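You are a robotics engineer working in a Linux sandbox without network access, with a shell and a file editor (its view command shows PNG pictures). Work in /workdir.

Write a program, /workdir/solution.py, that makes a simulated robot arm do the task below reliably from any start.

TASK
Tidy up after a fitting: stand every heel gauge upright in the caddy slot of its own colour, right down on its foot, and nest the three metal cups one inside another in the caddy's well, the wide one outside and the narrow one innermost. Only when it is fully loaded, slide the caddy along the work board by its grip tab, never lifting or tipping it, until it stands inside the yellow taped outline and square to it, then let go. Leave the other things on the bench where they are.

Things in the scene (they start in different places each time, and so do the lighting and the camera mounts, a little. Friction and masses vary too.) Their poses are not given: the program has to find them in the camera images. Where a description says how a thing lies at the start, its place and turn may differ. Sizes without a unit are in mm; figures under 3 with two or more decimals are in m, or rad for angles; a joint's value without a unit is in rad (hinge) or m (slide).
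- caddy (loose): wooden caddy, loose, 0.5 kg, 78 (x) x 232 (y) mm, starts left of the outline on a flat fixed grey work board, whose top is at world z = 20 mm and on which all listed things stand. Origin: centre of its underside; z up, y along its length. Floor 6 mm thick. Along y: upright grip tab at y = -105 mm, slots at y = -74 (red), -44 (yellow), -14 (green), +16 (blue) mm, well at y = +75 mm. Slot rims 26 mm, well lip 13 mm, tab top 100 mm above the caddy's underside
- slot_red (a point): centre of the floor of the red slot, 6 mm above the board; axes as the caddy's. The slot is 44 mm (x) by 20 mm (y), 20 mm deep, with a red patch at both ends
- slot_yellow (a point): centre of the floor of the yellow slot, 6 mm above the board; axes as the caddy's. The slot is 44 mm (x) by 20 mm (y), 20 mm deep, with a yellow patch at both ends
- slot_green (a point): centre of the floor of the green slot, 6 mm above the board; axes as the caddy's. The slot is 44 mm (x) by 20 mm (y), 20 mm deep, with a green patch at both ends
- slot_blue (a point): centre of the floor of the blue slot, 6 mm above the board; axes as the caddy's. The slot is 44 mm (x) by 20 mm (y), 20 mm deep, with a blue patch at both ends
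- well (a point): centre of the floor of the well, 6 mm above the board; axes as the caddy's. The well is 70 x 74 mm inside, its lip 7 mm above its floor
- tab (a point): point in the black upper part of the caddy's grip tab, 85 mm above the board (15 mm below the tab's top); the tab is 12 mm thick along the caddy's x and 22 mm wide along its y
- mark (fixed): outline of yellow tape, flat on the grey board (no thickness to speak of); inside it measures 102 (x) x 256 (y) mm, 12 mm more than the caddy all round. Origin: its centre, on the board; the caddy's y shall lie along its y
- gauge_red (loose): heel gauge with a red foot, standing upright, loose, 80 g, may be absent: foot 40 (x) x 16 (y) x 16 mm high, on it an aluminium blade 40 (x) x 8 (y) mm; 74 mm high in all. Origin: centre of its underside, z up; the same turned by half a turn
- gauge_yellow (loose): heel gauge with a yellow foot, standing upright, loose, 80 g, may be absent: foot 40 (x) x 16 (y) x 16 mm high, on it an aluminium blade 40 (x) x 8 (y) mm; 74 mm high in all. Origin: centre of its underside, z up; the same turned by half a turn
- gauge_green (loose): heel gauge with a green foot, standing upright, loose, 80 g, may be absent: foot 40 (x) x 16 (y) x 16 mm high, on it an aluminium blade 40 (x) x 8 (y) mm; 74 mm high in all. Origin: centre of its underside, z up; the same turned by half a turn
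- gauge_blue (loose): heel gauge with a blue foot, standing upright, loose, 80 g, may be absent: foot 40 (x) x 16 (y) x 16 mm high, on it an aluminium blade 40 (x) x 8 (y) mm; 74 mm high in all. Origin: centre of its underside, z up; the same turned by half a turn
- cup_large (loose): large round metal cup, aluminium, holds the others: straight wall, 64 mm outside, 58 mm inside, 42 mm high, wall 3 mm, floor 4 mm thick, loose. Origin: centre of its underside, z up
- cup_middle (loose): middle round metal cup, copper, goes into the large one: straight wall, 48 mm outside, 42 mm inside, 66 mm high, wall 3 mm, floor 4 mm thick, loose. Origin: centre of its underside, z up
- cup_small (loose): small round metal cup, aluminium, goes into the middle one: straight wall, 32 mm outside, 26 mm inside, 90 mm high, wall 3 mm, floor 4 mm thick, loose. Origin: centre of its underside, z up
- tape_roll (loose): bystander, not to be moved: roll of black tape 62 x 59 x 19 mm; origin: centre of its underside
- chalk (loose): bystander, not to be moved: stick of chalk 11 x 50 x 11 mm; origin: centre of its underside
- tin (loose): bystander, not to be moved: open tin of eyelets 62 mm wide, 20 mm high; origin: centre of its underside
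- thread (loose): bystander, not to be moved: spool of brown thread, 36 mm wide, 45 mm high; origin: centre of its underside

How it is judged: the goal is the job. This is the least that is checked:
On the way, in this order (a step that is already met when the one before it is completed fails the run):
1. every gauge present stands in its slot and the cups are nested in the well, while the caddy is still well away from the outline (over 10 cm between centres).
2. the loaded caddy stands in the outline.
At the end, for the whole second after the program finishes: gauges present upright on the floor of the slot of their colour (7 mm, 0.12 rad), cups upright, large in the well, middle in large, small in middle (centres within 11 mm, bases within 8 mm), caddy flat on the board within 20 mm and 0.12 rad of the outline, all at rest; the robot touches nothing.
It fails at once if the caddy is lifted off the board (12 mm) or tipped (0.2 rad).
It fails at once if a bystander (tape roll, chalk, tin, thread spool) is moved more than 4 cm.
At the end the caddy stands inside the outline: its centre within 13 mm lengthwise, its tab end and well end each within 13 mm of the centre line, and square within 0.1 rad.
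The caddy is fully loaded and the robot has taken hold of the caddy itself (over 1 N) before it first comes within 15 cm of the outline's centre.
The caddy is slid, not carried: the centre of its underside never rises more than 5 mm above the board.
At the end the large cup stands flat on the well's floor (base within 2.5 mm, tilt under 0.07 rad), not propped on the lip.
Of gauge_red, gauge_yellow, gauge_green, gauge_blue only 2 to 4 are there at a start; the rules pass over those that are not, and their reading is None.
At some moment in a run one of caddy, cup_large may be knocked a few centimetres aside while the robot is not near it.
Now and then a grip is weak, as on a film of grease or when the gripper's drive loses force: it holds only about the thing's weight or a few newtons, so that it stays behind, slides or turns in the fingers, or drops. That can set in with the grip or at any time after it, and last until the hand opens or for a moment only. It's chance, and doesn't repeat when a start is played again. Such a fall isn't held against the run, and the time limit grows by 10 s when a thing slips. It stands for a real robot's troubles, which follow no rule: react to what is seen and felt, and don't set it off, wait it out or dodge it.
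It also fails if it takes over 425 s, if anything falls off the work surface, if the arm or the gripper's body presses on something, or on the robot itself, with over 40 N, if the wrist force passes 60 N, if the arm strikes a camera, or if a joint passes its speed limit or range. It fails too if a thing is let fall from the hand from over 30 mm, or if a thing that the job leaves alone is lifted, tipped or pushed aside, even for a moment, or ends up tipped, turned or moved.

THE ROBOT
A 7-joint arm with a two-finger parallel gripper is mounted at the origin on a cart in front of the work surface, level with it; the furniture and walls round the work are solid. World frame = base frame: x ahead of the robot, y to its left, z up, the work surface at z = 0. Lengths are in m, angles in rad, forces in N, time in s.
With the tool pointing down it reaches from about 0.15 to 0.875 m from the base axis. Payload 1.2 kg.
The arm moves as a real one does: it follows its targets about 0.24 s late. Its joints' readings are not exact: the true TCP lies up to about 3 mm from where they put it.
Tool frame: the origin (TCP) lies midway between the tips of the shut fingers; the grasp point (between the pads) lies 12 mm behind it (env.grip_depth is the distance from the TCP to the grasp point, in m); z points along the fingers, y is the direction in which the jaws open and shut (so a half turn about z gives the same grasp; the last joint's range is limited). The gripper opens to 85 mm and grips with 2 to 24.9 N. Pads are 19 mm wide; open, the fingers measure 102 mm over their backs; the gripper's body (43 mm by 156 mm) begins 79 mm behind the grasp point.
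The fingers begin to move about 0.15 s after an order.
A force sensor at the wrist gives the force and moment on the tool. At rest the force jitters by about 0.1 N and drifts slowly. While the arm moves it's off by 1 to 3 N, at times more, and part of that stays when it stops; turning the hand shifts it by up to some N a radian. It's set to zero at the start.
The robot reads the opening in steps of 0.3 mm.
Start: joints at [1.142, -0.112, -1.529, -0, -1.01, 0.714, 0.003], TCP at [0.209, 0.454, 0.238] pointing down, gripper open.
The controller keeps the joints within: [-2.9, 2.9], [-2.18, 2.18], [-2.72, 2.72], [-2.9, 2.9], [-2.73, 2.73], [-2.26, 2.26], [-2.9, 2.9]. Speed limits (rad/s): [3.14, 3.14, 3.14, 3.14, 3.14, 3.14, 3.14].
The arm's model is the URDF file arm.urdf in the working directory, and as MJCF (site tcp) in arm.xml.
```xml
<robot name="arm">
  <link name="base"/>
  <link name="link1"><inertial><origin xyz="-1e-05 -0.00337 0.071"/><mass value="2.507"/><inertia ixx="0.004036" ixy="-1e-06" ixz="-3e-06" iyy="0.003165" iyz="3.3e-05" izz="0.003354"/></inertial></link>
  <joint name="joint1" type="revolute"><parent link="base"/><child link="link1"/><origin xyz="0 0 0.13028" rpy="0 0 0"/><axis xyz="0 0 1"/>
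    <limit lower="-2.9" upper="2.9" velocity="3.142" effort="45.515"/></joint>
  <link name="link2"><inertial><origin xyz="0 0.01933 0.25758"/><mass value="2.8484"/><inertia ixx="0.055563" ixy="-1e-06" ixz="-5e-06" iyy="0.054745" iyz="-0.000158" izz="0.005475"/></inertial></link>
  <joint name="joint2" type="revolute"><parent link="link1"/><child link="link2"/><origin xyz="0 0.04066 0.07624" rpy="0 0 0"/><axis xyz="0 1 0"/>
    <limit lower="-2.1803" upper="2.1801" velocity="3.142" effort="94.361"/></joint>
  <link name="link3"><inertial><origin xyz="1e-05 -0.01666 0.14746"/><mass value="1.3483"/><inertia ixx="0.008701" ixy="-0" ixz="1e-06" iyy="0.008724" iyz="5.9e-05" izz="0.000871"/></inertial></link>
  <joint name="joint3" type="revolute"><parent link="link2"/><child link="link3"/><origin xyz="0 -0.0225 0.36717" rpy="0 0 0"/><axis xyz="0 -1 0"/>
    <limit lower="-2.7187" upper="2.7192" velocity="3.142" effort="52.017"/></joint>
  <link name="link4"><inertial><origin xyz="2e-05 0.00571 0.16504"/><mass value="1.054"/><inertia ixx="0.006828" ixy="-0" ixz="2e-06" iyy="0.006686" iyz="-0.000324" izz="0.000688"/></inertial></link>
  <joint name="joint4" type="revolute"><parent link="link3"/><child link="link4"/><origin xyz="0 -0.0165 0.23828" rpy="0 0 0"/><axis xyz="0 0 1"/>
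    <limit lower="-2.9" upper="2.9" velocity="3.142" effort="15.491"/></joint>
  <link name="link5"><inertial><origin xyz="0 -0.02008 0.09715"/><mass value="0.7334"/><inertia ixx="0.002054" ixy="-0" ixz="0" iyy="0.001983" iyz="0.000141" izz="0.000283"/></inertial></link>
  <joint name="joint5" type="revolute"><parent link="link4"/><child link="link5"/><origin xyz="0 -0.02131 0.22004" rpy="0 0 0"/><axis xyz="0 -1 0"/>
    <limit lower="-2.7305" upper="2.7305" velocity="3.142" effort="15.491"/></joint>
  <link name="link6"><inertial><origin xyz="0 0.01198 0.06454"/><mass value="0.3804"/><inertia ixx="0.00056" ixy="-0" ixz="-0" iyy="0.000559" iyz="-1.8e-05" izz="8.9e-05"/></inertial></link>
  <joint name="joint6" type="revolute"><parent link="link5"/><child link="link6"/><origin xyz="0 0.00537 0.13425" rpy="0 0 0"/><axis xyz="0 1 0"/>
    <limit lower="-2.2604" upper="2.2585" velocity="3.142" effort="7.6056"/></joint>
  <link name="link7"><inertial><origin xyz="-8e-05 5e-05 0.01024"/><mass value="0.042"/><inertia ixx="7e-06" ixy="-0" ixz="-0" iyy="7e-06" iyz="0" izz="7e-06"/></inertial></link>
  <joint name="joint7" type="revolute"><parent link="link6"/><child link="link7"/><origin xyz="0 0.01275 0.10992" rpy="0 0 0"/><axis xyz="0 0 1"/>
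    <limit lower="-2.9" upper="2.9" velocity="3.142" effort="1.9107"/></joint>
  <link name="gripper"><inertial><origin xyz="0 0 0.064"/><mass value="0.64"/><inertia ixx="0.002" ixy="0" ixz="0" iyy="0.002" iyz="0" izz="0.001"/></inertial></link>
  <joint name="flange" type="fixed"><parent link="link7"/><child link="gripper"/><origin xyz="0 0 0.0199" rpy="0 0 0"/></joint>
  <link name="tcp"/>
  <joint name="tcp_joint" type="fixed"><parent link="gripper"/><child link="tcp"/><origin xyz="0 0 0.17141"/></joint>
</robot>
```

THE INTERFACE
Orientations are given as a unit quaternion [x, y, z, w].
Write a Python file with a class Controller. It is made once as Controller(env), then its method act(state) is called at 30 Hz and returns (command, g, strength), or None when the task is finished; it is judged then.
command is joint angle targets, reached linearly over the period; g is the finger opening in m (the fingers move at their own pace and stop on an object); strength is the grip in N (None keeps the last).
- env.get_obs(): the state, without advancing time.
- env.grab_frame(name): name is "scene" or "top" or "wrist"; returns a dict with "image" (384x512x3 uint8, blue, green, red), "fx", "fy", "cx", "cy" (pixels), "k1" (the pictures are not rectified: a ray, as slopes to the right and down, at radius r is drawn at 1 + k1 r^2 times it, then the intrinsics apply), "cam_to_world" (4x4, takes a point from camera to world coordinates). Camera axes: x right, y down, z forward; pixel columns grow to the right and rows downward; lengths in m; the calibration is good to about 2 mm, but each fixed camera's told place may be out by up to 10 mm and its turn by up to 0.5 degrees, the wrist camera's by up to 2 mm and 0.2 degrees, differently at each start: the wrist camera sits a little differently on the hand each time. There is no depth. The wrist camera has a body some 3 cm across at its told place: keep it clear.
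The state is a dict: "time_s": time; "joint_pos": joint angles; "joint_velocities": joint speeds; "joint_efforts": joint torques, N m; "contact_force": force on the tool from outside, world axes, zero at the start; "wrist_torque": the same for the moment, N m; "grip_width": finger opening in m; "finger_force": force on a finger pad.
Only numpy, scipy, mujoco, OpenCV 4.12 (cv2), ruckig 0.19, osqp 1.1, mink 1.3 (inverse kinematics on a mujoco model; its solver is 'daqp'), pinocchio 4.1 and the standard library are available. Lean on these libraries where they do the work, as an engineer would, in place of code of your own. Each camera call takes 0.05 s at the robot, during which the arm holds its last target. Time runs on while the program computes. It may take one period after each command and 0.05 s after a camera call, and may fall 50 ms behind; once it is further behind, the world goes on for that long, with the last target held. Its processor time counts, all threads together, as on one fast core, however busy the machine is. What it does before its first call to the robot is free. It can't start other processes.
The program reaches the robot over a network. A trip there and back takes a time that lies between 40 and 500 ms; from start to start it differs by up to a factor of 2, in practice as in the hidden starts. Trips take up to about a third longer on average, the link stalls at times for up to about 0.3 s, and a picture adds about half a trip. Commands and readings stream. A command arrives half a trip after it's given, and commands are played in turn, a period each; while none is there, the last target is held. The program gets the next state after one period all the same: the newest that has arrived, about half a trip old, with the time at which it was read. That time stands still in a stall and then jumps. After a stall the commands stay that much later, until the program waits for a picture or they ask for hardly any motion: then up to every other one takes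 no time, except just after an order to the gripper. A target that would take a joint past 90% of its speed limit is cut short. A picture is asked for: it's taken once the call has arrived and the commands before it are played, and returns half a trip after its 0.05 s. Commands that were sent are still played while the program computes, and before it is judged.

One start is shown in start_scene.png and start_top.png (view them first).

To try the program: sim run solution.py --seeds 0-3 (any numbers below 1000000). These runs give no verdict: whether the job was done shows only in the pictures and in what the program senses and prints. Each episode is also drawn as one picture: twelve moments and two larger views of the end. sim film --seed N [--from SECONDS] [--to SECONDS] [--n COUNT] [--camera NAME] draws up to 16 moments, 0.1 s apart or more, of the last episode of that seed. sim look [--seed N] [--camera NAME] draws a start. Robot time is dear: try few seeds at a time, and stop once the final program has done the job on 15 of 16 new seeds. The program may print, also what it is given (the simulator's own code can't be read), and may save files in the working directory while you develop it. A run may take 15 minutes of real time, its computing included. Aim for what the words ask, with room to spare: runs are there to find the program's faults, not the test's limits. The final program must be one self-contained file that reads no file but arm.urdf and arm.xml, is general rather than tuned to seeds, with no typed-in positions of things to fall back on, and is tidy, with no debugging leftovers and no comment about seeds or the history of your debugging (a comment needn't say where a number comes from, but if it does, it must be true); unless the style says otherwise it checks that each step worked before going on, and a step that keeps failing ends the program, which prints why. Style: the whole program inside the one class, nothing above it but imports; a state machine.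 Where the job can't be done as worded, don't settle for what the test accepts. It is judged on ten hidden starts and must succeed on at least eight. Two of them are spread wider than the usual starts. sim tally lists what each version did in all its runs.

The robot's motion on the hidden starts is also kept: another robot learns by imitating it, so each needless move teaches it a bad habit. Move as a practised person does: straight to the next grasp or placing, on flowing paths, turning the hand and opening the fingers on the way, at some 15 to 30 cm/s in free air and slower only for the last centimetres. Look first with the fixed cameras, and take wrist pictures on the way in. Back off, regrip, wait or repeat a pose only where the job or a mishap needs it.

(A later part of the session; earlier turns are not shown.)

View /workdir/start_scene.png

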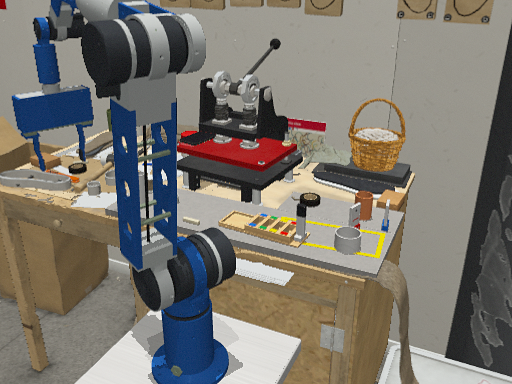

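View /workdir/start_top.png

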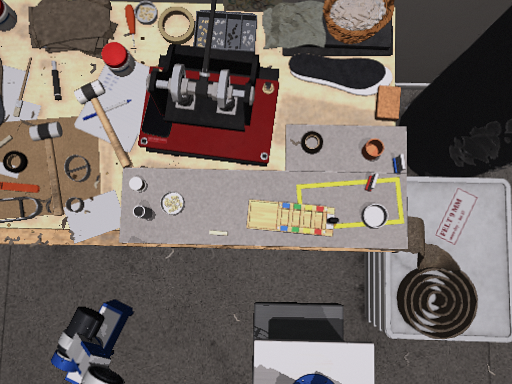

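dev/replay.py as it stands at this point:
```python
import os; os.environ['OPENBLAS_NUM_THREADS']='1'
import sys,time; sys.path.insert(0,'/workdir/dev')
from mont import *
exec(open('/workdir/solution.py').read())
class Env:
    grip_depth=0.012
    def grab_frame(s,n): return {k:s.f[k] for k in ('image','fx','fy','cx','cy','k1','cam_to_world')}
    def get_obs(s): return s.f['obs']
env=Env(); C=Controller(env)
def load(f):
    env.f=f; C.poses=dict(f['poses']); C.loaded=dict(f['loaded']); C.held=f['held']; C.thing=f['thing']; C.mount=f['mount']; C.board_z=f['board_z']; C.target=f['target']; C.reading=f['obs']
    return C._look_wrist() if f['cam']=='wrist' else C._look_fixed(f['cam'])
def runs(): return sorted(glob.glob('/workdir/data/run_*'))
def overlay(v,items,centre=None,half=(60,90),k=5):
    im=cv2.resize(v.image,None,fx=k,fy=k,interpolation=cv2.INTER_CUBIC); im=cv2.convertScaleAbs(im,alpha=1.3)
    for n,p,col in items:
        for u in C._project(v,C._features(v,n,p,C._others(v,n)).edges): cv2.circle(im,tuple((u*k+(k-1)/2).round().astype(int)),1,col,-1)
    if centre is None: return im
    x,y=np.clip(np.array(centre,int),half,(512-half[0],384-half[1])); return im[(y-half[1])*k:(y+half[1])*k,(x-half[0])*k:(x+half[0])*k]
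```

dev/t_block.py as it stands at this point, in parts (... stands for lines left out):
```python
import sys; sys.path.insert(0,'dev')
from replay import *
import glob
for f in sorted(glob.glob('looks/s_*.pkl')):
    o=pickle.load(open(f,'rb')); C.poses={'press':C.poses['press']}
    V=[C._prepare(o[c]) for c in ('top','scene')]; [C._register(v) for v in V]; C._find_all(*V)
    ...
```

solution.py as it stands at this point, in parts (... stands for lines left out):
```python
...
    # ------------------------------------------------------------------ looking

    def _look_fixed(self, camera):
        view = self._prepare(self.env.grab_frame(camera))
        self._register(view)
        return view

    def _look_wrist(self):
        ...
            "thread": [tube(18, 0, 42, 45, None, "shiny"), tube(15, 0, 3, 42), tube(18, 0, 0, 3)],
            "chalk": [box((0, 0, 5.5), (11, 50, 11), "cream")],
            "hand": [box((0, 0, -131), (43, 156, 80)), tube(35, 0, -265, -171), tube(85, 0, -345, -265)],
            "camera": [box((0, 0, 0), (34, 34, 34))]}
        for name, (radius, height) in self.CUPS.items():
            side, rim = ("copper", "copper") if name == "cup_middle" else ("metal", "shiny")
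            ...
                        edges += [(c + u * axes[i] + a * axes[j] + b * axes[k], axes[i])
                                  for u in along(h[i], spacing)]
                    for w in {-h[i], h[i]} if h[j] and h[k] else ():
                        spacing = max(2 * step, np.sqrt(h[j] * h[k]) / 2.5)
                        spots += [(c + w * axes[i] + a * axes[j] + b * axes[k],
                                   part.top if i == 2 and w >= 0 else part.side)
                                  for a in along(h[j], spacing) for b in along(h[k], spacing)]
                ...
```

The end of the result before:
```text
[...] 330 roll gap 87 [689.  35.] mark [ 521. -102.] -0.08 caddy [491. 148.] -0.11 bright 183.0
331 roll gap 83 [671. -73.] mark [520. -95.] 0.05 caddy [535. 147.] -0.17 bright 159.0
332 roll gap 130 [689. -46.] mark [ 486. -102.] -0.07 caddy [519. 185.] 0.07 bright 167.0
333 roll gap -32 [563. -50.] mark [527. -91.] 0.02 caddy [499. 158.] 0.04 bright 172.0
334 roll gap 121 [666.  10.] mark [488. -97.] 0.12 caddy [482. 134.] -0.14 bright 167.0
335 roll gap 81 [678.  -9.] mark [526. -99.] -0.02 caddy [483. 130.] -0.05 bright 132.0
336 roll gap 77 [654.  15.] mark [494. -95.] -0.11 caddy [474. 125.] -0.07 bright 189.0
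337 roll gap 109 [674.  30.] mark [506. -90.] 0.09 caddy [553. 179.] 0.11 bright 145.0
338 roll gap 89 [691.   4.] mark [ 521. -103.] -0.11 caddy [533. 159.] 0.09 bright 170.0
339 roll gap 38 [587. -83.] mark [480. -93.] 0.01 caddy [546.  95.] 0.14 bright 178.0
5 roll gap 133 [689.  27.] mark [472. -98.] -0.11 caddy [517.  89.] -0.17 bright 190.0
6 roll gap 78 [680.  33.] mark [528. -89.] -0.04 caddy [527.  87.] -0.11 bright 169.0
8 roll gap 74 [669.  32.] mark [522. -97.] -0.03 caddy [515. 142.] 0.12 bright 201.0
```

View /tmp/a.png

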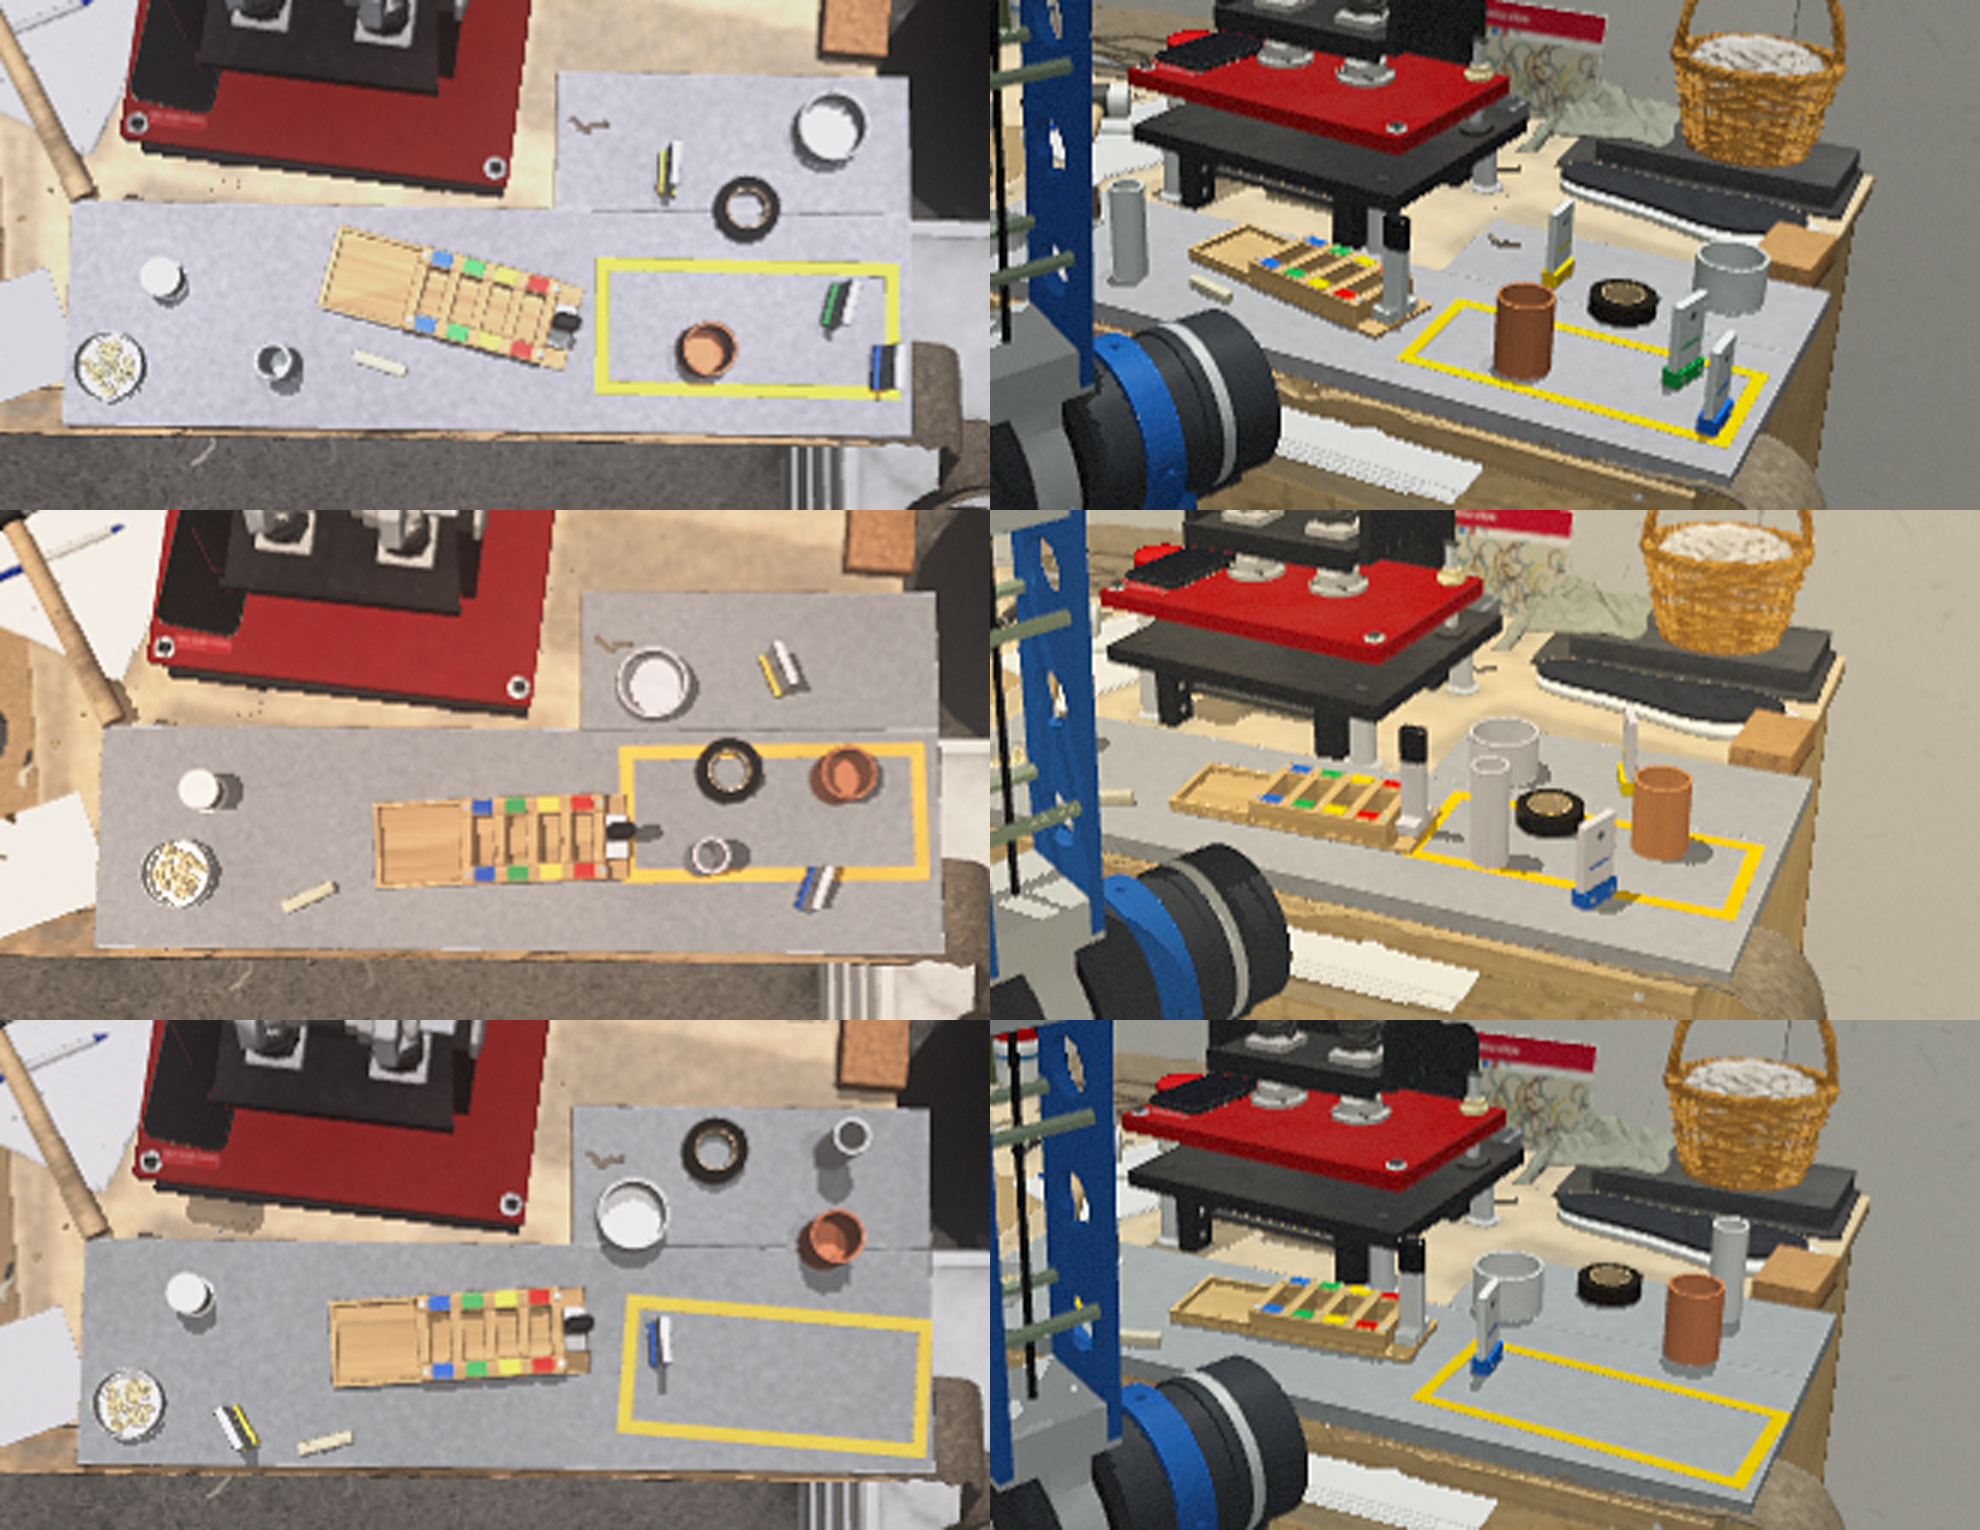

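```bash
cd /workdir && cp solution.py dev/v3.py && python - <<'E'
exec(open('dev/ed.py').read())
rep('''                        spacing = max(2 * step, np.sqrt(h[j] * h[k]) / 2.5)
''','''                        foot = part.side in self.SLOT_Y and h[2]
                        spacing = step if foot else max(2 * step, np.sqrt(h[j] * h[k]) / 2.5)
''')
rep('''            "camera": [box((0, 0, 0), (34, 34, 34))]}''','''            "camera": [box((0, 0, 0), (34, 34, 34))], "column": [tube(100, 0, 0, 700)]}''')
rep('''        view = self._prepare(self.env.grab_frame(camera))
        self._register(view)''','''        view = self._prepare(self.env.grab_frame(camera))
        view.blockers["column"] = np.eye(4)
        self._register(view)''')
save()
E
cat > dev/t_both.py <<'E'
import sys; sys.path.insert(0,'dev')
from replay import *
import glob
F=sorted(glob.glob('looks/s_*.pkl')); R={}
for f in F[int(sys.argv[1])::4]:
    o=pickle.load(open(f,'rb')); C.poses={'press':C.poses['press']}; C.board_z=.02
    V=[]
    for c in('top','scene'): env.f=o[c]; V.append(C._look_fixed(c))
    top,scene=V; oc=C._candidates; cand={}
    def cd(v,n,st,k):
        r=oc(v,n,st,max(k,5) if n in C.CUPS else k); x=[]
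        for p,q in r:
            C.poses[n]=p; iv=C._in_view(scene,n); del C.poses[n]
            x.append(((p[:2,3]*1e3).round(),q,C._search(scene,n,p,.008,.1*(n not in('caddy','mark')))[1],iv))
        cand[n]=x; return r
    C._candidates=cd; C._find_all(top,scene); del C._candidates; R[f[8:-4]]=cand
pickle.dump(R,open(f'/tmp/both{sys.argv[1]}.pkl','wb'))
E
for a in 0 1 2 3; do python dev/t_both.py $a & done; wait; cat > /tmp/rd.py <<'E'
import pickle,sys,numpy as np
R={}
for a in range(4): R.update(pickle.load(open(f'/tmp/both{a}.pkl','rb')))
for s in sorted(R):
    out=[]
    for n in sys.argv[1:]:
        x=sorted(R[s][n],key=lambda e:-(e[1]+e[2])/2 if e[3] else -e[1]); a=x[0]; b=next((e for e in x if np.abs(e[0]-a[0]).max()>20),None)
        out.append('%s %s '%(n.split('_')[-1][:3],a[0].astype(int))+' vs '.join('%.2f/%s'%(e[1],'%.2f'%e[2] if e[3] else ' -- ') for e in (a,b) if e))
    print(s.rjust(3),' | '.join(out))
E
python /tmp/rd.py cup_large cup_small thread chalk;  python /tmp/rd.py gauge_red gauge_yellow gauge_green gauge_blue
```

```text
  0 lar [502 300] 0.74/ --  vs 0.51/ --  | sma [ 678 -202] 0.73/0.69 vs 0.37/0.55 | thr [560 493] 0.76/ --  vs 0.61/ --  | cha [417 301] 0.75/ --  vs 0.46/0.76
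  1 lar [ 678 -186] 0.67/0.62 vs 0.50/ --  | sma [ 442 -197] 0.69/0.60 vs 0.49/0.36 | thr [556 474] 0.81/ --  vs 0.39/ --  | cha [420 304] 0.73/ -- 
 10 lar [544 -80] 0.66/0.45 vs 0.48/ --  | sma [436 -71] 0.63/0.57 vs 0.35/0.33 | thr [570 448] 0.74/ --  vs 0.42/ --  | cha [432 300] 0.68/ --  vs 0.49/0.45
 11 lar [476 326] 0.66/ --  vs 0.55/ --  | sma [458 -47] 0.67/0.54 vs 0.52/ --  | thr [556 485] 0.74/ --  vs 0.43/ --  | cha [537 413] 0.69/ --  vs 0.45/0.39
 14 lar [ 557 -140] 0.70/0.51 vs 0.49/ --  | sma [428 400] 0.65/ --  vs 0.46/ --  | thr [568 450] 0.77/ --  vs 0.42/ --  | cha [456 278] 0.63/ --  vs 0.38/0.33
 18 lar [624 -47] 0.74/0.60 vs 0.51/ --  | sma [ 565 -144] 0.68/0.71 vs 0.39/ --  | thr [553 365] 0.77/ --  vs 0.37/ --  | cha [448 316] 0.76/ --  vs 0.54/0.48
 19 lar [ 581 -147] 0.73/0.58 vs 0.50/ --  | sma [511 358] 0.74/ --  vs 0.41/ --  | thr [556 490] 0.78/ --  vs 0.51/ --  | cha [432 268] 0.70/ -- 
  2 lar [ 448 -127] 0.71/0.63 vs 0.43/ --  | sma [ 648 -147] 0.65/0.64 vs 0.36/0.45 | thr [565 415] 0.73/ --  vs 0.58/0.24 | cha [431 276] 0.71/ --  vs 0.33/ -- 
 20 lar [516 308] 0.69/ --  vs 0.54/ --  | sma [ 684 -157] 0.62/0.62 vs 0.33/0.46 | thr [554 487] 0.83/ --  vs 0.54/ --  | cha [419 300] 0.75/ --  vs 0.42/0.39
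 23 lar [573 -97] 0.67/0.57 vs 0.42/ --  | sma [ 549 -174] 0.66/0.63 vs 0.50/ --  | thr [550 419] 0.79/ --  vs 0.54/0.24 | cha [421 282] 0.82/ --  vs 0.55/0.43
300 lar [ 530 -124] 0.62/0.59 vs 0.49/ --  | sma [640 -51] 0.57/0.69 vs 0.48/ --  | thr [566 440] 0.74/ --  vs 0.43/ --  | cha [445 331] 0.70/ --  vs 0.38/0.49
301 lar [ 432 -185] 0.72/0.70 vs 0.52/ --  | sma [ 609 -189] 0.58/0.66 vs 0.47/ --  | thr [544 466] 0.79/ --  vs 0.60/0.29 | cha [460 309] 0.79/ --  vs 0.41/0.39
302 lar [436 -90] 0.60/0.59 vs 0.49/ --  | sma [ 609 -151] 0.60/0.67 vs 0.44/ --  | thr [552 445] 0.67/ --  vs 0.43/ --  | cha [420 272] 0.40/ --  vs 0.33/ -- 
303 lar [ 578 -192] 0.72/0.51 vs 0.49/ --  | sma [ 488 -182] 0.65/0.69 vs 0.43/0.43 | thr [528 308] 0.82/ --  vs 0.46/ --  | cha [450 300] 0.54/ --  vs 0.40/0.40
304 lar [504  -5] 0.69/0.57 vs 0.50/ --  | sma [ 612 -106] 0.57/0.70 vs 0.45/ --  | thr [508 378] 0.79/ --  vs 0.62/0.20 | cha [436 300] 0.73/ -- 
305 lar [536 440] 0.75/ --  vs 0.55/ --  | sma [ 636 -111] 0.59/0.72 vs 0.40/ --  | thr [458 481] 0.75/ --  vs 0.44/ --  | cha [548 304] 0.51/ --  vs 0.35/ -- 
306 lar [558 -99] 0.74/0.56 vs 0.54/ --  | sma [ 464 -130] 0.53/0.57 vs 0.43/0.20 | thr [536 460] 0.73/ --  vs 0.58/0.29 | cha [429 280] 0.74/ --  vs 0.41/0.23
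307 lar [ 468 -115] 0.67/0.49 vs 0.49/ --  | sma [492 350] 0.56/ --  vs 0.68/0.39 | thr [420 310] 0.60/ --  vs 0.53/ --  | cha [684  62] 0.49/0.44 vs 0.30/0.36
308 lar [ 596 -132] 0.71/0.62 vs 0.54/ --  | sma [534  21] 0.68/0.65 vs 0.45/ --  | thr [538 500] 0.73/ --  vs 0.62/0.22 | cha [421 396] 0.67/ -- 
309 lar [544 312] 0.72/ --  vs 0.50/ --  | sma [442 -64] 0.61/0.63 vs 0.34/ --  | thr [568 450] 0.77/ --  vs 0.45/ --  | cha [432 304] 0.73/ --  vs 0.50/0.39
310 lar [ 560 -184] 0.67/0.44 vs 0.43/ --  | sma [581 -54] 0.58/0.52 vs 0.35/0.53 | thr [564 456] 0.76/ --  vs 0.48/ --  | cha [432 289] 0.71/ --  vs 0.43/0.34
311 lar [624 -93] 0.70/0.54 vs 0.53/ --  | sma [508 -99] 0.64/0.55 vs 0.45/ --  | thr [556 468] 0.77/ --  vs 0.38/ --  | cha [420 256] 0.71/ --  vs 0.38/0.35
312 lar [596  29] 0.69/0.54 vs 0.48/ --  | sma [ 437 -100] 0.62/0.61 vs 0.42/ --  | thr [557 491] 0.76/ --  vs 0.47/ --  | cha [438 413] 0.63/ --  vs 0.29/0.20
313 lar [629 -79] 0.76/0.62 vs 0.52/ --  | sma [ 432 -211] 0.65/0.61 vs 0.40/ --  | thr [456 413] 0.78/ --  vs 0.45/ --  | cha [420 311] 0.64/ --  vs 0.41/0.39
314 lar [ 521 -151] 0.68/0.65 vs 0.49/ --  | sma [644 -95] 0.64/0.69 vs 0.32/0.33 | thr [578 455] 0.75/ --  vs 0.40/ --  | cha [451 328] 0.69/ --  vs 0.34/0.31
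315 lar [ 620 -144] 0.71/0.57 vs 0.52/ --  | sma [ 476 -159] 0.59/0.66 vs 0.46/ --  | thr [572 438] 0.77/ --  vs 0.60/0.22 | cha [453 298] 0.82/ --  vs 0.33/0.28
316 lar [440 -75] 0.74/0.64 vs 0.44/ --  | sma [ 433 -213] 0.65/0.68 vs 0.44/0.35 | thr [558 479] 0.75/ --  vs 0.59/0.56 | cha [468 392] 0.56/ --  vs 0.47/0.28
317 lar [524 381] 0.66/ --  vs 0.47/ --  | sma [640 -82] 0.67/0.67 vs 0.48/ --  | thr [540 466] 0.78/ --  vs 0.59/ --  | cha [428 298] 0.65/ --  vs 0.52/0.45
318 lar [ 682 -163] 0.55/0.70 vs 0.46/ --  | sma [457 334] 0.52/ --  vs 0.42/ --  | thr [534 443] 0.55/ --  vs 0.52/0.29 | cha [686  61] 0.35/0.35 vs 0.31/ -- 
319 lar [ 560 -170] 0.72/0.54 vs 0.50/ --  | sma [ 441 -192] 0.60/0.63 vs 0.45/ --  | thr [537 468] 0.76/ --  vs 0.60/0.23 | cha [416 298] 0.73/ --  vs 0.38/0.30
320 lar [ 468 -106] 0.63/0.66 vs 0.50/ --  | sma [564  26] 0.64/0.62 vs 0.47/ --  | thr [532 489] 0.73/ --  vs 0.45/ --  | cha [436 280] 0.56/ --  vs 0.41/ -- 
321 lar [ 457 -178] 0.72/0.53 vs 0.47/ --  | sma [440 -97] 0.67/0.53 vs 0.38/ --  | thr [561 444] 0.73/ --  vs 0.61/0.21 | cha [427 314] 0.67/ -- 
322 lar [ 649 -147] 0.70/0.71 vs 0.45/ --  | sma [ 448 -111] 0.60/0.64 vs 0.35/ --  | thr [567 481] 0.73/ --  vs 0.63/0.27 | cha [426 283] 0.68/ --  vs 0.46/0.37
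323 lar [ 656 -104] 0.63/0.70 vs 0.47/ --  | sma [ 453 -188] 0.69/0.65 vs 0.48/ --  | thr [540 496] 0.76/ --  vs 0.53/0.33 | cha [440 264] 0.74/ --  vs 0.46/0.56
324 lar [558 245] 0.61/ --  vs 0.46/ --  | sma [604 -96] 0.53/0.65 vs 0.41/ --  | thr [541 443] 0.70/ --  vs 0.57/ --  | cha [682  65] 0.38/0.44 vs 0.38/ -- 
325 lar [ 511 -170] 0.67/0.59 vs 0.51/ --  | sma [ 664 -155] 0.57/0.69 vs 0.52/ --  | thr [532 468] 0.75/ --  vs 0.63/0.25 | cha [420 304] 0.72/ --  vs 0.22/ -- 
326 lar [596  25] 0.76/0.53 vs 0.53/ --  | sma [ 508 -105] 0.60/0.65 vs 0.40/ --  | thr [580 474] 0.75/ --  vs 0.45/ --  | cha [529 384] 0.59/ --  vs 0.40/0.29
327 lar [640 -69] 0.70/0.61 vs 0.53/ --  | sma [ 448 -200] 0.60/0.70 vs 0.49/0.34 | thr [544 452] 0.75/ --  vs 0.58/0.21 | cha [566 254] 0.79/ --  vs 0.38/0.42
328 lar [488 -51] 0.73/0.61 vs 0.54/ --  | sma [ 525 -210] 0.55/0.61 vs 0.45/0.31 | thr [533 442] 0.75/ --  vs 0.46/ --  | cha [456 340] 0.82/ -- 
329 lar [ 636 -198] 0.70/0.60 vs 0.44/ --  | sma [ 647 -113] 0.63/0.65 vs 0.43/ --  | thr [572 447] 0.74/ --  vs 0.65/0.24 | cha [432 295] 0.74/ --  vs 0.29/0.24
330 lar [470 358] 0.75/ --  vs 0.45/ --  | sma [ 452 -122] 0.60/0.56 vs 0.55/0.31 | thr [572 438] 0.76/ --  vs 0.62/ --  | cha [420 276] 0.64/ --  vs 0.33/ -- 
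331 lar [436 -89] 0.72/0.63 vs 0.49/ --  | sma [ 590 -136] 0.62/0.40 vs 0.28/0.36 | thr [556 423] 0.74/ --  vs 0.67/0.24 | cha [440 311] 0.68/ --  vs 0.39/0.31
332 lar [628  30] 0.74/0.61 vs 0.48/ --  | sma [ 692 -155] 0.70/0.68 vs 0.50/ --  | thr [552 429] 0.78/ --  vs 0.47/ --  | cha [421 306] 0.71/ --  vs 0.40/ -- 
333 lar [642  21] 0.67/0.56 vs 0.49/ --  | sma [484 -26] 0.70/0.58 vs 0.36/ --  | thr [544 431] 0.73/ --  vs 0.62/0.21 | cha [448 337] 0.75/ --  vs 0.45/0.46
334 lar [453 -77] 0.70/0.60 vs 0.45/ --  | sma [ 664 -103] 0.69/0.68 vs 0.49/ --  | thr [549 466] 0.78/ --  vs 0.43/ --  | cha [415 250] 0.51/ --  vs 0.39/0.41
335 lar [577 -63] 0.71/0.59 vs 0.54/ --  | sma [ 461 -185] 0.73/0.59 vs 0.53/ --  | thr [536 455] 0.75/ --  vs 0.49/0.33 | cha [425 311] 0.73/ --  vs 0.40/0.35
336 lar [ 464 -144] 0.68/0.67 vs 0.55/ --  | sma [ 673 -103] 0.60/0.64 vs 0.44/ --  | thr [533 468] 0.74/ --  vs 0.51/ --  | cha [449 307] 0.61/ --  vs 0.34/0.40
337 lar [538 -79] 0.73/0.64 vs 0.57/ --  | sma [ 460 -172] 0.57/0.66 vs 0.40/ --  | thr [574 473] 0.75/ --  vs 0.45/ --  | cha [436 324] 0.74/ --  vs 0.47/0.67
338 lar [481 336] 0.65/ --  vs 0.48/ --  | sma [ 686 -120] 0.67/0.62 vs 0.43/ --  | thr [564 489] 0.77/ --  vs 0.60/ --  | cha [532 421] 0.66/ --  vs 0.43/0.40
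339 lar [481 -94] 0.60/0.63 vs 0.47/ --  | sma [413 336] 0.57/ --  vs 0.50/0.60 | thr [544 434] 0.72/ --  vs 0.59/0.25 | cha [594 151] 0.35/0.66 vs 0.48/0.46
  5 lar [560 -94] 0.63/0.64 vs 0.50/ --  | sma [ 625 -192] 0.56/0.61 vs 0.41/0.47 | thr [554 478] 0.71/ --  vs 0.44/ --  | cha [444 285] 0.48/ --  vs 0.34/0.34
  6 lar [478 388] 0.65/ --  vs 0.48/ --  | sma [577 -75] 0.57/0.54 vs 0.42/ --  | thr [556 436] 0.74/ --  vs 0.61/ --  | cha [437 278] 0.50/ --  vs 0.29/0.41
  8 lar [461 -42] 0.69/0.65 vs 0.49/ --  | sma [ 520 -107] 0.67/0.63 vs 0.34/0.39 | thr [501 364] 0.71/ --  vs 0.39/ --  | cha [464 296] 0.48/ --  vs 0.43/0.31
  0 red [ 565 -151] 0.56/0.62 vs 0.23/0.32 | yel [451 -99] 0.51/0.55 vs 0.38/0.28 | gre [481 -47] 0.66/0.61 | blu [596 -62] 0.55/0.48 vs 0.29/0.30
  1 red [562 -90] 0.49/0.58 | yel [ 545 -192] 0.52/0.55 vs 0.30/0.35 | gre [436 -78] 0.52/0.65 | blu [504 369] 0.61/ --  vs 0.18/ -- 
 10 red [485   9] 0.56/0.50 vs 0.35/0.31 | yel [444  42] 0.50/0.62 vs 0.29/0.26 | gre [ 568 -182] 0.60/0.59 vs 0.20/0.35 | blu [ 692 -110] 0.64/0.68 vs 0.20/0.36
 11 red [ 505 -190] 0.62/0.66 vs 0.18/0.25 | yel [ 422 -218] 0.34/0.21 vs 0.14/0.33 | gre [ 610 -136] 0.54/0.65 vs 0.18/0.35 | blu [ 505 -188] 0.26/0.28 vs 0.23/0.25
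 14 red [453 266] 0.24/ --  vs 0.23/0.24 | yel [648 -78] 0.50/0.62 vs 0.28/0.14 | gre [546 -60] 0.50/0.58 | blu [453 266] 0.24/ --  vs 0.23/0.24
 18 red [463 -60] 0.24/0.25 vs 0.24/ --  | yel [467 -61] 0.50/0.57 vs 0.31/0.19 | gre [553 430] 0.53/ --  vs 0.21/ --  | blu [531 125] 0.20/0.36 vs 0.24/0.25
 19 red [ 662 -120] 0.25/0.26 vs 0.24/ --  | yel [664 -46] 0.48/0.65 vs 0.27/0.17 | gre [ 664 -120] 0.56/0.49 vs 0.26/0.24 | blu [ 662 -120] 0.25/0.26 vs 0.24/ -- 
  2 red [ 480 -214] 0.23/0.27 vs 0.24/0.23 | yel [664 -71] 0.58/0.58 vs 0.32/0.37 | gre [ 480 -213] 0.52/0.66 vs 0.31/0.42 | blu [664 -71] 0.24/0.23 vs 0.23/ -- 
 20 red [632   1] 0.56/0.60 vs 0.26/0.31 | yel [ 650 -215] 0.57/0.70 vs 0.30/0.31 | gre [ 508 -124] 0.49/0.65 vs 0.22/0.41 | blu [ 614 -163] 0.44/0.65 vs 0.15/0.41
 23 red [ 461 -115] 0.26/0.25 vs 0.26/0.24 | yel [ 634 -172] 0.62/0.64 vs 0.36/0.30 | gre [ 464 -115] 0.61/0.64 | blu [601  29] 0.61/0.54 vs 0.16/ -- 
300 red [437 417] 0.26/ --  vs 0.22/0.28 | yel [ 572 -209] 0.31/0.41 vs 0.31/0.22 | gre [ 576 -211] 0.48/0.68 vs 0.23/0.38 | blu [437 417] 0.60/ --  vs 0.16/0.26
301 red [456 296] 0.26/ --  vs 0.25/0.25 | yel [560   9] 0.61/0.55 vs 0.30/0.48 | gre [456 296] 0.26/ --  vs 0.25/0.24 | blu [ 526 -172] 0.63/0.52 vs 0.22/0.38
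302 red [441 403] 0.61/ --  vs 0.22/ --  | yel [ 553 -193] 0.48/0.55 vs 0.34/0.27 | gre [ 522 -136] 0.59/0.69 vs 0.19/0.19 | blu [ 456 -206] 0.59/0.66 vs 0.28/0.38
303 red [ 702 -111] 0.52/0.62 vs 0.22/ --  | yel [481 463] 0.63/ --  vs 0.26/ --  | gre [448 -82] 0.50/0.70 vs 0.43/0.47 | blu [ 546 -115] 0.53/0.61 vs 0.31/0.55
304 red [518 439] 0.56/ --  vs 0.23/ --  | yel [ 672 -184] 0.51/0.61 vs 0.37/0.24 | gre [420 457] 0.25/ --  vs 0.24/ --  | blu [518 436] 0.24/ --  vs 0.22/0.25
305 red [443 -80] 0.62/0.62 vs 0.45/0.62 | yel [629 -23] 0.50/0.68 | gre [ 664 -166] 0.27/0.24 vs 0.23/0.27 | blu [ 666 -166] 0.66/0.57 vs 0.23/0.34
306 red [ 534 -214] 0.50/0.68 vs 0.29/0.38 | yel [ 534 -213] 0.30/0.39 vs 0.28/0.29 | gre [ 684 -106] 0.50/0.64 vs 0.17/0.29 | blu [ 534 -211] 0.22/0.28 vs 0.22/0.26
307 red [ 680 -180] 0.56/0.65 vs 0.22/0.32 | yel [452   5] 0.52/0.62 vs 0.29/0.31 | gre [ 556 -159] 0.44/0.66 vs 0.18/0.29 | blu [ 677 -180] 0.25/0.26 vs 0.24/0.26
308 red [485 -78] 0.63/0.66 vs 0.18/ --  | yel [564 447] 0.52/ --  vs 0.32/0.35 | gre [485 -75] 0.27/0.26 vs 0.24/0.26 | blu [ 436 -167] 0.60/0.66
309 red [ 462 -141] 0.58/0.65 vs 0.17/ --  | yel [676 -71] 0.57/0.62 vs 0.31/0.39 | gre [573 -66] 0.55/0.70 vs 0.19/0.36 | blu [ 484 -215] 0.65/0.66 vs 0.24/0.47
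310 red [453 403] 0.27/ --  vs 0.22/0.26 | yel [629   9] 0.52/0.66 vs 0.17/ --  | gre [ 632 -146] 0.52/0.65 | blu [456 403] 0.62/ -- 
311 red [ 548 -173] 0.25/0.26 vs 0.24/ --  | yel [541 404] 0.60/ --  vs 0.42/0.42 | gre [ 444 -218] 0.59/0.65 vs 0.39/0.41 | blu [ 548 -176] 0.58/0.67 vs 0.26/0.34
312 red [ 674 -162] 0.50/0.67 | yel [441 316] 0.57/ --  vs 0.32/0.49 | gre [ 453 -215] 0.63/0.64 vs 0.34/0.36 | blu [ 581 -107] 0.53/0.73 vs 0.20/0.27
313 red [ 495 -124] 0.58/0.69 vs 0.16/0.38 | yel [ 517 -220] 0.26/0.35 vs 0.32/0.27 | gre [ 576 -180] 0.56/0.58 vs 0.22/0.22 | blu [ 518 -222] 0.56/0.65 vs 0.21/0.38
314 red [532 383] 0.51/ --  vs 0.16/0.13 | yel [538 -34] 0.27/0.25 vs 0.27/0.20 | gre [476 -86] 0.70/0.63 vs 0.33/0.56 | blu [476 -84] 0.28/0.27 vs 0.22/ -- 
315 red [677 -71] 0.23/0.27 vs 0.24/0.25 | yel [576  -7] 0.45/0.58 vs 0.29/0.20 | gre [677 -71] 0.23/0.27 vs 0.24/0.25 | blu [677 -74] 0.50/0.70 vs 0.18/0.11
316 red [ 673 -130] 0.64/0.66 vs 0.20/0.50 | yel [562 413] 0.55/ --  vs 0.38/0.15 | gre [628 -22] 0.55/0.68 vs 0.24/0.35 | blu [463 388] 0.27/ --  vs 0.27/0.25
317 red [ 477 -184] 0.26/0.27 vs 0.27/0.26 | yel [ 598 -155] 0.58/0.42 vs 0.38/0.30 | gre [549 -75] 0.63/0.53 vs 0.16/0.21 | blu [ 477 -186] 0.61/0.61 vs 0.28/0.40
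318 red [ 518 -169] 0.22/0.79 vs 0.25/0.27 | yel [640 -13] 0.29/0.72 vs 0.30/0.42 | gre [ 520 -172] 0.46/0.76 vs 0.27/0.36 | blu [ 461 -214] 0.59/0.69 vs 0.24/0.40
319 red [ 641 -147] 0.66/0.64 vs 0.24/0.45 | yel [467 342] 0.49/ --  vs 0.33/0.35 | gre [449 -88] 0.56/0.60 | blu [416 292] 0.26/ --  vs 0.23/0.28
320 red [ 664 -186] 0.61/0.66 vs 0.21/0.31 | yel [ 582 -150] 0.57/0.67 vs 0.27/0.32 | gre [434 429] 0.53/ --  vs 0.17/0.17 | blu [606 -78] 0.54/0.66 vs 0.14/ -- 
321 red [ 565 -172] 0.57/0.58 vs 0.20/ --  | yel [509 -56] 0.69/0.62 vs 0.34/0.24 | gre [505 365] 0.53/ --  | blu [694 -54] 0.57/0.63
322 red [599 -26] 0.49/0.64 | yel [545 -95] 0.43/0.55 vs 0.27/0.30 | gre [653 -71] 0.51/0.19 vs 0.24/0.27 | blu [600 -23] 0.24/0.27 vs 0.20/0.26
323 red [511  47] 0.25/0.27 vs 0.24/0.26 | yel [568 414] 0.60/ --  vs 0.39/0.40 | gre [514  45] 0.55/0.70 vs 0.15/ --  | blu [580  17] 0.57/0.65
324 red [ 465 -121] 0.26/0.27 vs 0.25/ --  | yel [ 532 -147] 0.58/0.56 vs 0.35/0.30 | gre [ 465 -121] 0.64/0.69 vs 0.12/0.24 | blu [ 465 -121] 0.26/0.27 vs 0.25/ -- 
325 red [ 582 -120] 0.49/0.62 vs 0.17/0.23 | yel [527 -71] 0.46/0.54 vs 0.36/0.33 | gre [466 379] 0.51/ --  vs 0.12/ --  | blu [440   6] 0.55/0.62
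326 red [472 370] 0.56/ --  vs 0.16/0.32 | yel [539 -35] 0.34/0.35 vs 0.32/0.22 | gre [540 -33] 0.26/0.25 vs 0.25/ --  | blu [542 -35] 0.62/0.63 vs 0.26/0.36
327 red [ 566 -118] 0.47/0.62 vs 0.20/0.50 | yel [ 438 -136] 0.56/0.60 vs 0.35/0.32 | gre [562 256] 0.27/ --  vs 0.25/0.26 | blu [668  33] 0.55/0.67
328 red [453 336] 0.27/ --  vs 0.25/0.24 | yel [682 -47] 0.51/0.65 vs 0.33/0.39 | gre [ 652 -121] 0.51/0.62 | blu [ 493 -151] 0.59/0.63
329 red [536 316] 0.62/ --  | yel [650 -26] 0.43/0.67 vs 0.28/0.15 | gre [536 316] 0.27/ --  vs 0.21/0.26 | blu [536 316] 0.27/ --  vs 0.21/0.26
330 red [ 681 -147] 0.63/0.36 | yel [ 458 -214] 0.52/0.60 vs 0.34/0.29 | gre [630 -70] 0.57/0.55 | blu [ 458 -214] 0.25/0.26 vs 0.25/0.25
331 red [ 444 -207] 0.58/0.63 vs 0.46/0.41 | yel [470  10] 0.34/0.27 vs 0.29/0.31 | gre [656   2] 0.53/0.48 vs 0.25/0.30 | blu [ 518 -219] 0.58/0.61 vs 0.20/ -- 
332 red [421 294] 0.26/ --  vs 0.26/0.27 | yel [429 381] 0.42/ --  vs 0.28/0.26 | gre [421 294] 0.26/ --  vs 0.26/0.27 | blu [516   4] 0.58/0.67 vs 0.12/0.12
333 red [ 456 -122] 0.27/0.26 vs 0.23/0.24 | yel [656 -93] 0.54/0.62 vs 0.28/0.20 | gre [ 456 -122] 0.27/0.26 vs 0.23/0.24 | blu [ 456 -124] 0.62/0.69 vs 0.20/ -- 
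334 red [ 537 -102] 0.55/0.62 vs 0.24/0.43 | yel [537 -99] 0.35/0.34 vs 0.32/0.27 | gre [565  -9] 0.51/0.70 vs 0.25/0.35 | blu [ 666 -200] 0.54/0.70 vs 0.28/0.40
335 red [524 319] 0.62/ --  vs 0.21/ --  | yel [567  17] 0.53/0.54 vs 0.27/0.24 | gre [ 456 -117] 0.65/0.67 vs 0.26/0.39 | blu [ 577 -145] 0.60/0.67
336 red [510 400] 0.52/ --  vs 0.21/0.15 | yel [576   5] 0.55/0.60 vs 0.24/0.33 | gre [ 588 -142] 0.68/0.69 vs 0.34/0.42 | blu [ 517 -207] 0.58/0.72 vs 0.17/0.16
337 red [ 514 -202] 0.57/0.69 vs 0.23/0.37 | yel [ 592 -170] 0.53/0.48 vs 0.27/0.22 | gre [ 664 -176] 0.55/0.50 vs 0.21/0.26 | blu [ 514 -202] 0.24/0.27 vs 0.22/ -- 
338 red [ 616 -167] 0.63/0.65 vs 0.30/0.38 | yel [487 -83] 0.47/0.65 vs 0.27/0.25 | gre [570 -30] 0.55/0.65 vs 0.23/0.32 | blu [570 -28] 0.28/0.26 vs 0.26/0.25
339 red [440 243] 0.26/ --  vs 0.26/0.24 | yel [ 436 -186] 0.32/0.30 vs 0.31/0.25 | gre [ 637 -155] 0.62/0.52 vs 0.20/0.33 | blu [442 242] 0.53/ --  vs 0.26/0.24
  5 red [473 373] 0.62/ --  vs 0.21/ --  | yel [ 452 -207] 0.54/0.67 vs 0.33/0.37 | gre [ 532 -204] 0.48/0.59 | blu [625 -38] 0.55/0.66
  6 red [ 436 -132] 0.53/0.59 vs 0.20/0.26 | yel [ 612 -167] 0.54/0.67 vs 0.33/0.30 | gre [648 -70] 0.50/0.60 vs 0.16/0.14 | blu [ 525 -154] 0.52/0.73 vs 0.15/0.12
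  8 red [568 -34] 0.53/0.44 | yel [ 472 -181] 0.50/0.58 vs 0.30/0.35 | gre [ 601 -182] 0.61/0.63 vs 0.21/0.26 | blu [552 162] 0.16/0.77 vs 0.26/0.25
```

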